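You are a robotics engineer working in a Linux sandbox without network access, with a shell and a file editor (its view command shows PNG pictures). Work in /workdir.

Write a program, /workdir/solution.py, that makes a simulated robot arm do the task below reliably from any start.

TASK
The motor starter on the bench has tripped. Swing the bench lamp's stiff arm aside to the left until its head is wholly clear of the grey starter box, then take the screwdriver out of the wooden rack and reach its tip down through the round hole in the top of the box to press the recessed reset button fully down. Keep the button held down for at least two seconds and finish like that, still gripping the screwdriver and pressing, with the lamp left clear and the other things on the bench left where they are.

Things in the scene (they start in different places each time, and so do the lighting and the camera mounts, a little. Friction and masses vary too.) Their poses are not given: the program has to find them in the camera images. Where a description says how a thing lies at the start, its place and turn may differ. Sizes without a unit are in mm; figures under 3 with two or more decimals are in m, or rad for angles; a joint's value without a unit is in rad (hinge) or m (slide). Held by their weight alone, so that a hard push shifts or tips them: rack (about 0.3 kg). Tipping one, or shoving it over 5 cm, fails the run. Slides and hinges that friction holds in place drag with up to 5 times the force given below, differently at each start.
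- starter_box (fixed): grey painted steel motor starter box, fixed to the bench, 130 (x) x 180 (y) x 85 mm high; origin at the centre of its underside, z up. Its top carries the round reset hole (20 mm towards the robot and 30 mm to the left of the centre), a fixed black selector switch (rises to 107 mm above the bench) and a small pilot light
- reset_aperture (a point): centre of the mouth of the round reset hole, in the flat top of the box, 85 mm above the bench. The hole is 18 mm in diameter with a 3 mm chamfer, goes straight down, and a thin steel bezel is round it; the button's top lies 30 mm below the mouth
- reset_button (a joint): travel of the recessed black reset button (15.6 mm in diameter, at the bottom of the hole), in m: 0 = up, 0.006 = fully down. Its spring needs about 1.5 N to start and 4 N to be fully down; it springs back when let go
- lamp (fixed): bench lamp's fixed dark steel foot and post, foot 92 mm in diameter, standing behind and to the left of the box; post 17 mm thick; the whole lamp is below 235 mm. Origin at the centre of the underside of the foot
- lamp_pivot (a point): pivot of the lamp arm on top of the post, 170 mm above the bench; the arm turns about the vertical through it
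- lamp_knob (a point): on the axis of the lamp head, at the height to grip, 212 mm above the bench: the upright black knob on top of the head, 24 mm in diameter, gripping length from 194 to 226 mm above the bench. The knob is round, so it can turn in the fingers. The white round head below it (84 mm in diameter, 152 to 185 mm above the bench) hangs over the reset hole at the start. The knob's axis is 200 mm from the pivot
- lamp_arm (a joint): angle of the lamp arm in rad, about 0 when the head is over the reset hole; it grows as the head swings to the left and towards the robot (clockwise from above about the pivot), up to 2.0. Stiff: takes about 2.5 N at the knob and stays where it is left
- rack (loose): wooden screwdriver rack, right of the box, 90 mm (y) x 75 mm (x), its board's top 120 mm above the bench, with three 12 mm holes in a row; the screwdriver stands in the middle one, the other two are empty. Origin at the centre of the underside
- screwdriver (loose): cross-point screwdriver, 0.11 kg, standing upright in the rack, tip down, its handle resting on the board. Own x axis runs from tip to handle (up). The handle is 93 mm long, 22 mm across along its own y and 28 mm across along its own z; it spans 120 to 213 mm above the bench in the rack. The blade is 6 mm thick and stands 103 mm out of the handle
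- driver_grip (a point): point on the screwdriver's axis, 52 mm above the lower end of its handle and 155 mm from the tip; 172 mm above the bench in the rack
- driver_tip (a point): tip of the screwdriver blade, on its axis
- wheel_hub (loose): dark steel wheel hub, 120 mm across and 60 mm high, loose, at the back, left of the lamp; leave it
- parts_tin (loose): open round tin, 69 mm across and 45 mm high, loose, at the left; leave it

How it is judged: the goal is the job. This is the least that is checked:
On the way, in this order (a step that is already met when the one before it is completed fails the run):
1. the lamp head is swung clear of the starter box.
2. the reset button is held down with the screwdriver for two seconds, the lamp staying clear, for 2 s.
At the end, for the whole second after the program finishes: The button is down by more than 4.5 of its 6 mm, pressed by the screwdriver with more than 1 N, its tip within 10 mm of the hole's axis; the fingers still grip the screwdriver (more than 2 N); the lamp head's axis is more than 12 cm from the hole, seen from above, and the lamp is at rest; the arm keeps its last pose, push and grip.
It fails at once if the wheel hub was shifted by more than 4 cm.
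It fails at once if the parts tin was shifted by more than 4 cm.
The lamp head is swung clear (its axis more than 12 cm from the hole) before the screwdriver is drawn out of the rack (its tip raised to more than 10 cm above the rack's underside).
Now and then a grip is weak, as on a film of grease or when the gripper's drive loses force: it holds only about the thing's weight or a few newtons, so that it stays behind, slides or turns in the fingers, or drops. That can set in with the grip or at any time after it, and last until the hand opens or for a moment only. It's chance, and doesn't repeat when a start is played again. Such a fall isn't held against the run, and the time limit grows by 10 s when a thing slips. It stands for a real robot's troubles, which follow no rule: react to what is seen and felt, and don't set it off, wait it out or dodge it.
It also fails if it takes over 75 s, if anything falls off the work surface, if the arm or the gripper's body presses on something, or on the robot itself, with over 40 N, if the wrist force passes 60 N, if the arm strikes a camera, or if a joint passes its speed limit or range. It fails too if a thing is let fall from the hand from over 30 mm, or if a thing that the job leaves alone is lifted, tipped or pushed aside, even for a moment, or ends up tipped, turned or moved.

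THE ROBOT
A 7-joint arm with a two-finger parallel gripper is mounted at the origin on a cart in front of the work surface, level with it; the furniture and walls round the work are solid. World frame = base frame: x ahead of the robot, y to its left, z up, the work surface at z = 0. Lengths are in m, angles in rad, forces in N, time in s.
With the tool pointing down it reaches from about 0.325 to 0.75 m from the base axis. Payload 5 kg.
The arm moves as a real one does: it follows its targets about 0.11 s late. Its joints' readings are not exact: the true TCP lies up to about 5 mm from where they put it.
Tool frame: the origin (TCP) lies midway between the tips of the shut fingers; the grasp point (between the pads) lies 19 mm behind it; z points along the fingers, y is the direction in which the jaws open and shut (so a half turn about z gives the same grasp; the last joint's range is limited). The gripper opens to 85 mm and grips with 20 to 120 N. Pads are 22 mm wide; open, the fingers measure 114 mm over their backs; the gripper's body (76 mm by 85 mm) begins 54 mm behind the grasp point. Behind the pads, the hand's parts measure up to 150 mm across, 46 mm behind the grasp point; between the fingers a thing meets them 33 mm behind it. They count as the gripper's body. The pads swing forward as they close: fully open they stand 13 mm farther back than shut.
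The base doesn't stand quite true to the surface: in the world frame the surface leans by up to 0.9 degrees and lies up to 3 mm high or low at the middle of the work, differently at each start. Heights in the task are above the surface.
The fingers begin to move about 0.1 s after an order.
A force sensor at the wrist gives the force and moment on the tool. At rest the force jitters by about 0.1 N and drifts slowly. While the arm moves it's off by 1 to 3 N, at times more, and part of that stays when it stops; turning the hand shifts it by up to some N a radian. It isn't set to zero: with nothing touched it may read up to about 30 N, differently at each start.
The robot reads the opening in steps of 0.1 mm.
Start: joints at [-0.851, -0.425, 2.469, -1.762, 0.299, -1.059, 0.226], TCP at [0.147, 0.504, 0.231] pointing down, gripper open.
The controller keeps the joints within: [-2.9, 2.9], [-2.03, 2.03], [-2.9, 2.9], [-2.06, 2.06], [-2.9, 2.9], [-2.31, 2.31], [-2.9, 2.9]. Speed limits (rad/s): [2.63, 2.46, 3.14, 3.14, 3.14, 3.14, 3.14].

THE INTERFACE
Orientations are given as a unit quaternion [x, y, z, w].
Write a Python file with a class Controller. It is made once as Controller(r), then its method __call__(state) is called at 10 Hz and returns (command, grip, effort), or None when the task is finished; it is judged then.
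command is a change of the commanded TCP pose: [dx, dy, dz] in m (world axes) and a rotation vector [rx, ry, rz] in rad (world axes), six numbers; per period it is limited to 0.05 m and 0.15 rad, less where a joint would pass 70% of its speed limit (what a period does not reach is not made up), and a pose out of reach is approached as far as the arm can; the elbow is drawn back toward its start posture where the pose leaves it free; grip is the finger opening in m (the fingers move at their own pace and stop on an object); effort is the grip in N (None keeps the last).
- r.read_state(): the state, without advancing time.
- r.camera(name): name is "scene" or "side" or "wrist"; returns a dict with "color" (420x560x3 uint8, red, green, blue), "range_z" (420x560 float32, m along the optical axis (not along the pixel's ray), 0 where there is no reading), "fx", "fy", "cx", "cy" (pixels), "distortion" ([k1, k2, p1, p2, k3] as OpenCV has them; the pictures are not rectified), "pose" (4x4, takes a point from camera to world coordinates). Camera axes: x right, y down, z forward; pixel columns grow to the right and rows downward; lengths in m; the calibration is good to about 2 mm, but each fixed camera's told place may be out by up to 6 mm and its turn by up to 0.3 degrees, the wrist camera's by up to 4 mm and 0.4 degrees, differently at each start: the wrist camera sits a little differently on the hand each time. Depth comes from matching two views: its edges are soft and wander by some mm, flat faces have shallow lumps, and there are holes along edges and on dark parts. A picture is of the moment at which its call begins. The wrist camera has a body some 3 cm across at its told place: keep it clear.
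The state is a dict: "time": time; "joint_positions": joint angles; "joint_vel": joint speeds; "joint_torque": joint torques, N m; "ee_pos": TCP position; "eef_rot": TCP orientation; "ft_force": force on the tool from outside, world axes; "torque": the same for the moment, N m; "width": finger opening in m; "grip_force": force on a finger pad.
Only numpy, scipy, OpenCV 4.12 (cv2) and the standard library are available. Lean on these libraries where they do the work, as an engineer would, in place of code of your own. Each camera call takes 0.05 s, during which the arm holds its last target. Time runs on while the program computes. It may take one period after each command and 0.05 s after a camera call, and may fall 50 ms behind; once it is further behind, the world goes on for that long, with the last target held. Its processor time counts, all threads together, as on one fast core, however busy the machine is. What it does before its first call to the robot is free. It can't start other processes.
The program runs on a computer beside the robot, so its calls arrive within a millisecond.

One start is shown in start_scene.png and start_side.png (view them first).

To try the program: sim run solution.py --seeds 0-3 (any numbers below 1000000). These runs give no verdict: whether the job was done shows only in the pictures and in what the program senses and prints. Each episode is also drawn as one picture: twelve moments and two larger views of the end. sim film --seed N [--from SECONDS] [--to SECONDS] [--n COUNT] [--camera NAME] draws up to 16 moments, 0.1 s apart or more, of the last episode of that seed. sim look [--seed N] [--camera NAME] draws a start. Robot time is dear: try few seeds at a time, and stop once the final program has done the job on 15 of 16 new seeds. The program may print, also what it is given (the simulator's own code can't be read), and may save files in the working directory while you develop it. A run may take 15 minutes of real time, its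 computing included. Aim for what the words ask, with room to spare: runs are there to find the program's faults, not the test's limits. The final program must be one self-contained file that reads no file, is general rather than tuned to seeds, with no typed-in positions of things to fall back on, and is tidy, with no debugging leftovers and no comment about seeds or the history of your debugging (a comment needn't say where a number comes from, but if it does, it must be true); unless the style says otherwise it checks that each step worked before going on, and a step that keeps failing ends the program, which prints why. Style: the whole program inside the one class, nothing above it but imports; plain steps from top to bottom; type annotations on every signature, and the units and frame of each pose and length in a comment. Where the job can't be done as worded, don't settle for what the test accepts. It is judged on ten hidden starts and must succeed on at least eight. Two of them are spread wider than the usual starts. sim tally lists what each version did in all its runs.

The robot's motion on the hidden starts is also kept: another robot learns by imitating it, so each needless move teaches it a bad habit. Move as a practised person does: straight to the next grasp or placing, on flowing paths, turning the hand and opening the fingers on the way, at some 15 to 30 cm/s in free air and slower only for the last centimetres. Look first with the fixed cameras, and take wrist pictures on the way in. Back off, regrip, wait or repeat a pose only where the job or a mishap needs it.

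View /workdir/start_scene.png

View /workdir/start_side.png

```bash
cd /workdir; ls -la; sim --help; sim run --help; sim look --help; sim film --help; nproc; python3 -c "import matplotlib; print(matplotlib.__version__)"; python3 --version
```

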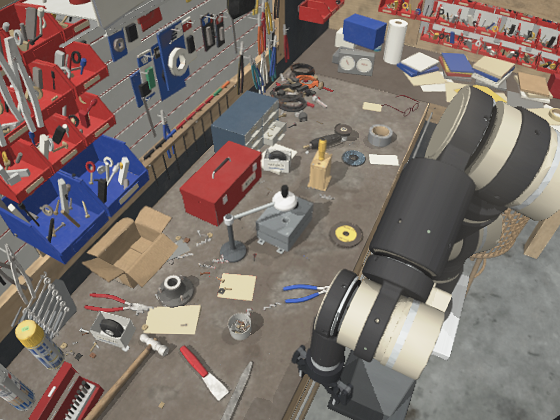

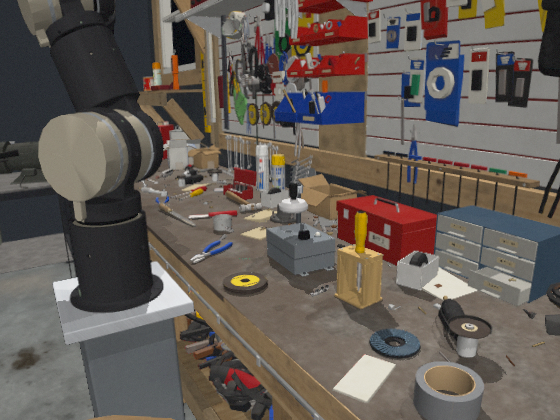

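```text
total 788
drwxr-xr-x  3 agent agent   4096 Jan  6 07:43 .
drwxr-xr-x 23 root  root    4096 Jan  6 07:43 ..
drwxr-xr-x  2 agent agent   4096 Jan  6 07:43 pics
-rw-r--r--  1 agent agent 391779 Jan  1  1970 start_scene.png
-rw-r--r--  1 agent agent 399677 Jan  1  1970 start_side.png
usage: sim [-h] {run,look,film,tally} ...

positional arguments:
  {run,look,film,tally}

options:
  -h, --help            show this help message and exit
usage: sim run [-h] [--seeds SEEDS] [--film] program

positional arguments:
  program

options:
  -h, --help     show this help message and exit
  --seeds SEEDS
  --film
usage: sim look [-h] [--seed SEED] [--camera CAMERA]

options:
  -h, --help       show this help message and exit
  --seed SEED
  --camera CAMERA
usage: sim film [-h] [--seed SEED] [--from START] [--to STOP] [--n N]
                [--camera CAMERA]

options:
  -h, --help       show this help message and exit
  --seed SEED
  --from START
  --to STOP
  --n N
  --camera CAMERA
4
Python 3.13.15
Traceback (most recent call last):
  File "<string>", line 1, in <module>
    import matplotlib; print(matplotlib.__version__)
    ^^^^^^^^^^^^^^^^^
ModuleNotFoundError: No module named 'matplotlib'
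```

```bash
cd /workdir; mkdir -p data; cat > dump.py <<'E'
import numpy as np, pickle, time, os
class Controller:
    def __init__(s,r):
        s.r=r
    def __call__(s,st):
        d={n:s.r.camera(n) for n in("scene","side","wrist")}
        d['state']=st
        k=len([f for f in os.listdir('data') if f.startswith('start')])
        fn=f'data/start_{time.time_ns()}.pkl'
        pickle.dump(d,open(fn,'wb')); print(fn)
        print(st)
        for n in("scene","side","wrist"): print(n,{k:v for k,v in d[n].items() if k not in('color','range_z')})
        return None
E
sim run dump.py --seeds 0-7 | cut -c1-600 | head -90; ls data pics
```

```text
seed 0: ran (1.45 s)
  peaks (forces smoothed over 0.04 s; joint_speed as a share of its limit): {'wrist_N': 0.05, 'joint_speed': 0.0}
  printed:
    data/start_1799221510837010897.pkl
    {'time': 0.0, 'joint_positions': array([-0.85139414, -0.4248818 ,  2.46955052, -1.76269919,  0.29894813,
           -1.05869724,  0.2258037 ]), 'joint_vel': array([-1.97995533e-03, -9.60486443e-04, -1.56611760e-03,  9.92115063e-05,
            1.04292443e-03,  2.91438242e-03,  3.37844221e-04]), 'joint_torque': array([-2.37961680e-01,  6.10207135e+01, -1.44355778e+01,  2.31033809e+01,
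           -1.85847443e+00, -7.00101285e-02,  3.03582078e-02]), 'ee_pos': array([0.14697974, 0.5037526 , 0.23116489]), 'eef_rot': array([ 8.00011324e-01,  5.99984853e-01, -1.65400838e-04,  1.73875570e-04]), 'ft_force': array([ 2.92534651,  5.53011672, -9.25705098]), 'torque': array([ 0.13973452, -0.17693616, -0.06509515]), 'grip_force': 0.0, 'width': 0.085344}
    scene {'fx': 429.43134527953583, 'fy': 429.43134527953583, 'cx': 283.1093360643134, 'cy': 208.06327459652934, 'distortion': array([-0.13267534,  0.        ,  0.        ,  0.        ,  0.        ]), 'pose': array([[-0.91121722, -0.28965948,  0.2928832 ,  0.06186129],
           [-0.41144588,  0.67433046, -0.61318082,  0.82249226],
           [-0.01988643, -0.6792465 , -0.73364073,  1.17025693],
           [ 0.        ,  0.        ,  0.        ,  1.        ]])}
    side {'fx': 443.98351898814565, 'fy': 443.98351898814565, 'cx': 283.6013053390724, 'cy': 213.76334701838422, 'distortion': array([-0.11455749,  0.        ,  0.        ,  0.        ,  0.        ]), 'pose': array([[ 0.83938538, -0.15495486,  0.52098097, -0.1922336 ],
           [-0.5428337 , -0.19025265,  0.81800703, -1.11148542],
           [-0.02763615, -0.96942917, -0.24381002,  0.46647069],
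           [ 0.        ,  0.        ,  0.        ,  1.        ]])}
    wrist {'fx': 295.7680741069624, 'fy': 295.7680741069624, 'cx': 282.10117241004724, 'cy': 206.73569906294142, 'distortion': array([-0.05116391,  0.        ,  0.        ,  0.        ,  0.        ]), 'pose': array([[ 9.59863347e-01, -2.68540387e-01, -8.09222858e-02,
             1.75279720e-01],
           [-2.80467884e-01, -9.19400469e-01, -2.75754500e-01,
             5.70908159e-01],
           [-3.48767560e-04,  2.87382739e-01, -9.57815765e-01,
             3.74092964e-01],
           [ 0.00000000e+00,  0.00000000e+00,  0.00000000e+00,
             1.00000000e+00]])}
seed 1: ran (1.45 s)
  peaks (forces smoothed over 0.04 s; joint_speed as a share of its limit): {'wrist_N': 0.03, 'joint_speed': 0.0}
  printed:
    data/start_1799221510878289417.pkl
    {'time': 0.0, 'joint_positions': array([-0.85138426, -0.42487918,  2.46955309, -1.76234761,  0.29895026,
           -1.05869194,  0.22579905]), 'joint_vel': array([-1.71883547e-03, -8.68382365e-05,  2.15880814e-03,  2.17524684e-03,
            1.33172463e-03,  5.35813495e-04,  8.79341197e-04]), 'joint_torque': array([-1.13087557e+00,  6.11533738e+01, -1.16838078e+01,  2.68664692e+01,
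           -1.88513934e+00, -1.93636189e-02,  2.99128132e-02]), 'ee_pos': array([0.14692962, 0.5039467 , 0.23126123]), 'eef_rot': array([ 7.99979525e-01,  6.00027293e-01, -7.60281644e-05,  2.52621727e-05]), 'ft_force': array([ 0.79799835, -5.33790106, -2.38883328]), 'torque': array([-0.05446885,  0.00253566, -0.05522954]), 'grip_force': 0.0, 'width': 0.085344}
    scene {'fx': 429.43134527953583, 'fy': 429.43134527953583, 'cx': 283.1093360643134, 'cy': 208.06327459652934, 'distortion': array([-0.13267534,  0.        ,  0.        ,  0.        ,  0.        ]), 'pose': array([[-0.89016798, -0.33869722,  0.30477066,  0.0922017 ],
           [-0.45556696,  0.6502726 , -0.6079509 ,  0.85157444],
           [ 0.00772727, -0.68002187, -0.73315111,  1.16729977],
           [ 0.        ,  0.        ,  0.        ,  1.        ]])}
    side {'fx': 443.98351898814565, 'fy': 443.98351898814565, 'cx': 283.6013053390724, 'cy': 213.76334701838422, 'distortion': array([-0.11455749,  0.        ,  0.        ,  0.        ,  0.        ]), 'pose': array([[ 0.84414183, -0.1717451 ,  0.50786631, -0.16855056],
           [-0.53573588, -0.2343764 ,  0.81120575, -1.10215083],
           [-0.02028873, -0.95685491, -0.28985693,  0.50494554],
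           [ 0.        ,  0.        ,  0.        ,  1.        ]])}
    wrist {'fx': 295.7680741069624, 'fy': 295.7680741069624, 'cx': 282.10117241004724, 'cy': 206.73569906294142, 'distortion': array([-0.05116391,  0.        ,  0.        ,  0.        ,  0.        ]), 'pose': array([[ 9.59893635e-01, -2.68430532e-01, -8.09274853e-02,
             1.75226317e-01],
           [-2.80364004e-01, -9.19531810e-01, -2.75421996e-01,
             5.71062431e-01],
           [-4.83724123e-04,  2.87064974e-01, -9.57910991e-01,
             3.74220313e-01],
           [ 0.00000000e+00,  0.00000000e+00,  0.00000000e+00,
             1.00000000e+00]])}
seed 2: ran (1.45 s)
  peaks (forces smoothed over 0.04 s; joint_speed as a share of its limit): {'wrist_N': 0.04, 'joint_speed': 0.0}
  printed:
    data/start_1799221510654724214.pkl
    {'time': 0.0, 'joint_positions': array([-0.85139084, -0.42487947,  2.46955053, -1.76269928,  0.29894603,
           -1.05868927,  0.22580057]), 'joint_vel': array([ 0.00125654,  0.00068903,  0.00158656, -0.00157305,  0.00100246,
            0.0006008 ,  0.00054652]), 'joint_torque': array([-1.69619058e-02,  6.09887420e+01, -1.14158809e+01,  2.30891787e+01,
           -1.83577847e+00, -7.33241110e-02, -5.27689175e-03]), 'ee_pos': array([0.14697874, 0.50375627, 0.23116565]), 'eef_rot': array([ 8.00009092e-01,  5.99987831e-01, -1.62241845e-04,  1.70295513e-04]), 'ft_force': array([-0.21954668, -1.97990795, -7.96168323]), 'torque': array([ 0.06306032,  0.11959971, -0.03399263]), 'grip_force': 0.0, 'width': 0.085344}
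    scene {'fx': 429.43134527953583, 'fy': 429.43134527953583, 'cx': 283.1093360643134, 'cy': 208.06327459652934, 'distortion': array([-0.13267534,  0.        ,  0.        ,  0.        ,  0.        ]), 'pose': array([[-0.89388582, -0.32667534,  0.30700384,  0.05379534],
           [-0.44825917,  0.65995125, -0.60293289,  0.81973005],
           [-0.00564426, -0.67657045, -0.73635628,  1.17603357],
           [ 0.        ,  0.        ,  0.        ,  1.        ]])}
    side {'fx': 443.98351898814565, 'fy': 443.98351898814565, 'cx': 283.6013053390724, 'cy': 213.76334701838422, 'distortion': array([-0.11455749,  0.        ,  0.        ,  0.        ,  0.        ]), 'pose': array([[ 0.84859766, -0.14453248,  0.50891293, -0.17096963],
           [-0.52857072, -0.1911752 ,  0.82708224, -1.11265078],
           [-0.02224871, -0.97085653, -0.23862647,  0.47729053],
           [ 0.        ,  0.        ,  0.        ,  1.        ]])}
    wrist {'fx': 295.7680741069624, 'fy': 295.7680741069624, 'cx': 282.10117241004724, 'cy': 206.73569906294142, 'distortion': array([-0.05116391,  0.        ,  0.        ,  0.        ,  0.        ]), 'pose': array([[ 9.59863387e-01, -2.68540160e-01, -8.09225620e-02,
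             1.75285600e-01],
           [-2.80467746e-01, -9.19400538e-01, -2.75754408e-01,
             5.70902571e-01],
           [-3.49114357e-04,  2.87382729e-01, -9.57815768e-01,
             3.74102328e-01],
           [ 0.00000000e+00,  0.00000000e+00,  0.00000000e+00,
             1.00000000e+00]])}
seed 3: ran (1.45 s)
  peaks (forces smoothed over 0.04 s; joint_speed as a share of its limit): {'wrist_N': 0.03, 'joint_speed': 0.0}
  printed:
    data/start_1799221510800281381.pkl
    {'time': 0.0, 'joint_positions': array([-0.85140233, -0.42532161,  2.46954351, -1.76270306,  0.29895039,
           -1.05869239,  0.22580127]), 'joint_vel': array([ 1.98529321e-04,  1.10713081e-03, -4.97537114e-04, -1.19229815e-03,
           -1.61238917e-04, -9.22283215e-04,  5.18594936e-05]), 'joint_torque': array([ 1.16572046e+00,  5.44933673e+01, -1.10159593e+01,  2.32567753e+01,
           -1.79389186e+00, -3.88401986e-02,  3.67765137e-02]), 'ee_pos': array([0.14702488, 0.50370739, 0.23104061]), 'eef_rot': array([ 8.00015575e-01,  5.99979086e-01, -1.47449026e-04,  3.92143550e-04]), 'ft_force': array([2.63027507, 0.03818391, 0.34087352]), 'torque': array([-0.00144976, -0.04118074, -0.0279611 ]), 'grip_force': 0.0, 'width': 0.085344}
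    scene {'fx': 429.43134527953583, 'fy': 429.43134527953583, 'cx': 283.1093360643134, 'cy': 208.06327459652934, 'distortion': array([-0.13267534,  0.        ,  0.        ,  0.        ,  0.        ]), 'pose': array([[-8.86974185e-01, -3.36114871e-01,  3.16707418e-01,
             4.90154594e-02],
           [-4.61818948e-01,  6.45199744e-01, -6.08638274e-01,
             8.38553586e-01],
           [ 2.32830287e-04, -6.86107924e-01, -7.27499734e-01,
             1.16803505e+00],
           [ 0.00000000e+00,  0.00000000e+00,  0.00000000e+00,
             1.00000000e+00]])}
    side {'fx': 443.98351898814565, 'fy': 443.98351898814565, 'cx': 283.6013053390724, 'cy': 213.76334701838422, 'distortion': array([-0.11455749,  0.        ,  0.        ,  0.        ,  0.        ]), 'pose': array([[ 0.84745797, -0.10290912,  0.52079238, -0.19985991],
           [-0.52934244, -0.23799827,  0.81434231, -1.11213707],
data:
start_1799221510654724214.pkl
start_1799221510800281381.pkl
start_1799221510837010897.pkl
start_1799221510878289417.pkl
start_1799221520297554510.pkl
start_1799221520560226323.pkl
start_1799221520598332985.pkl
start_1799221520879866998.pkl

pics:
```

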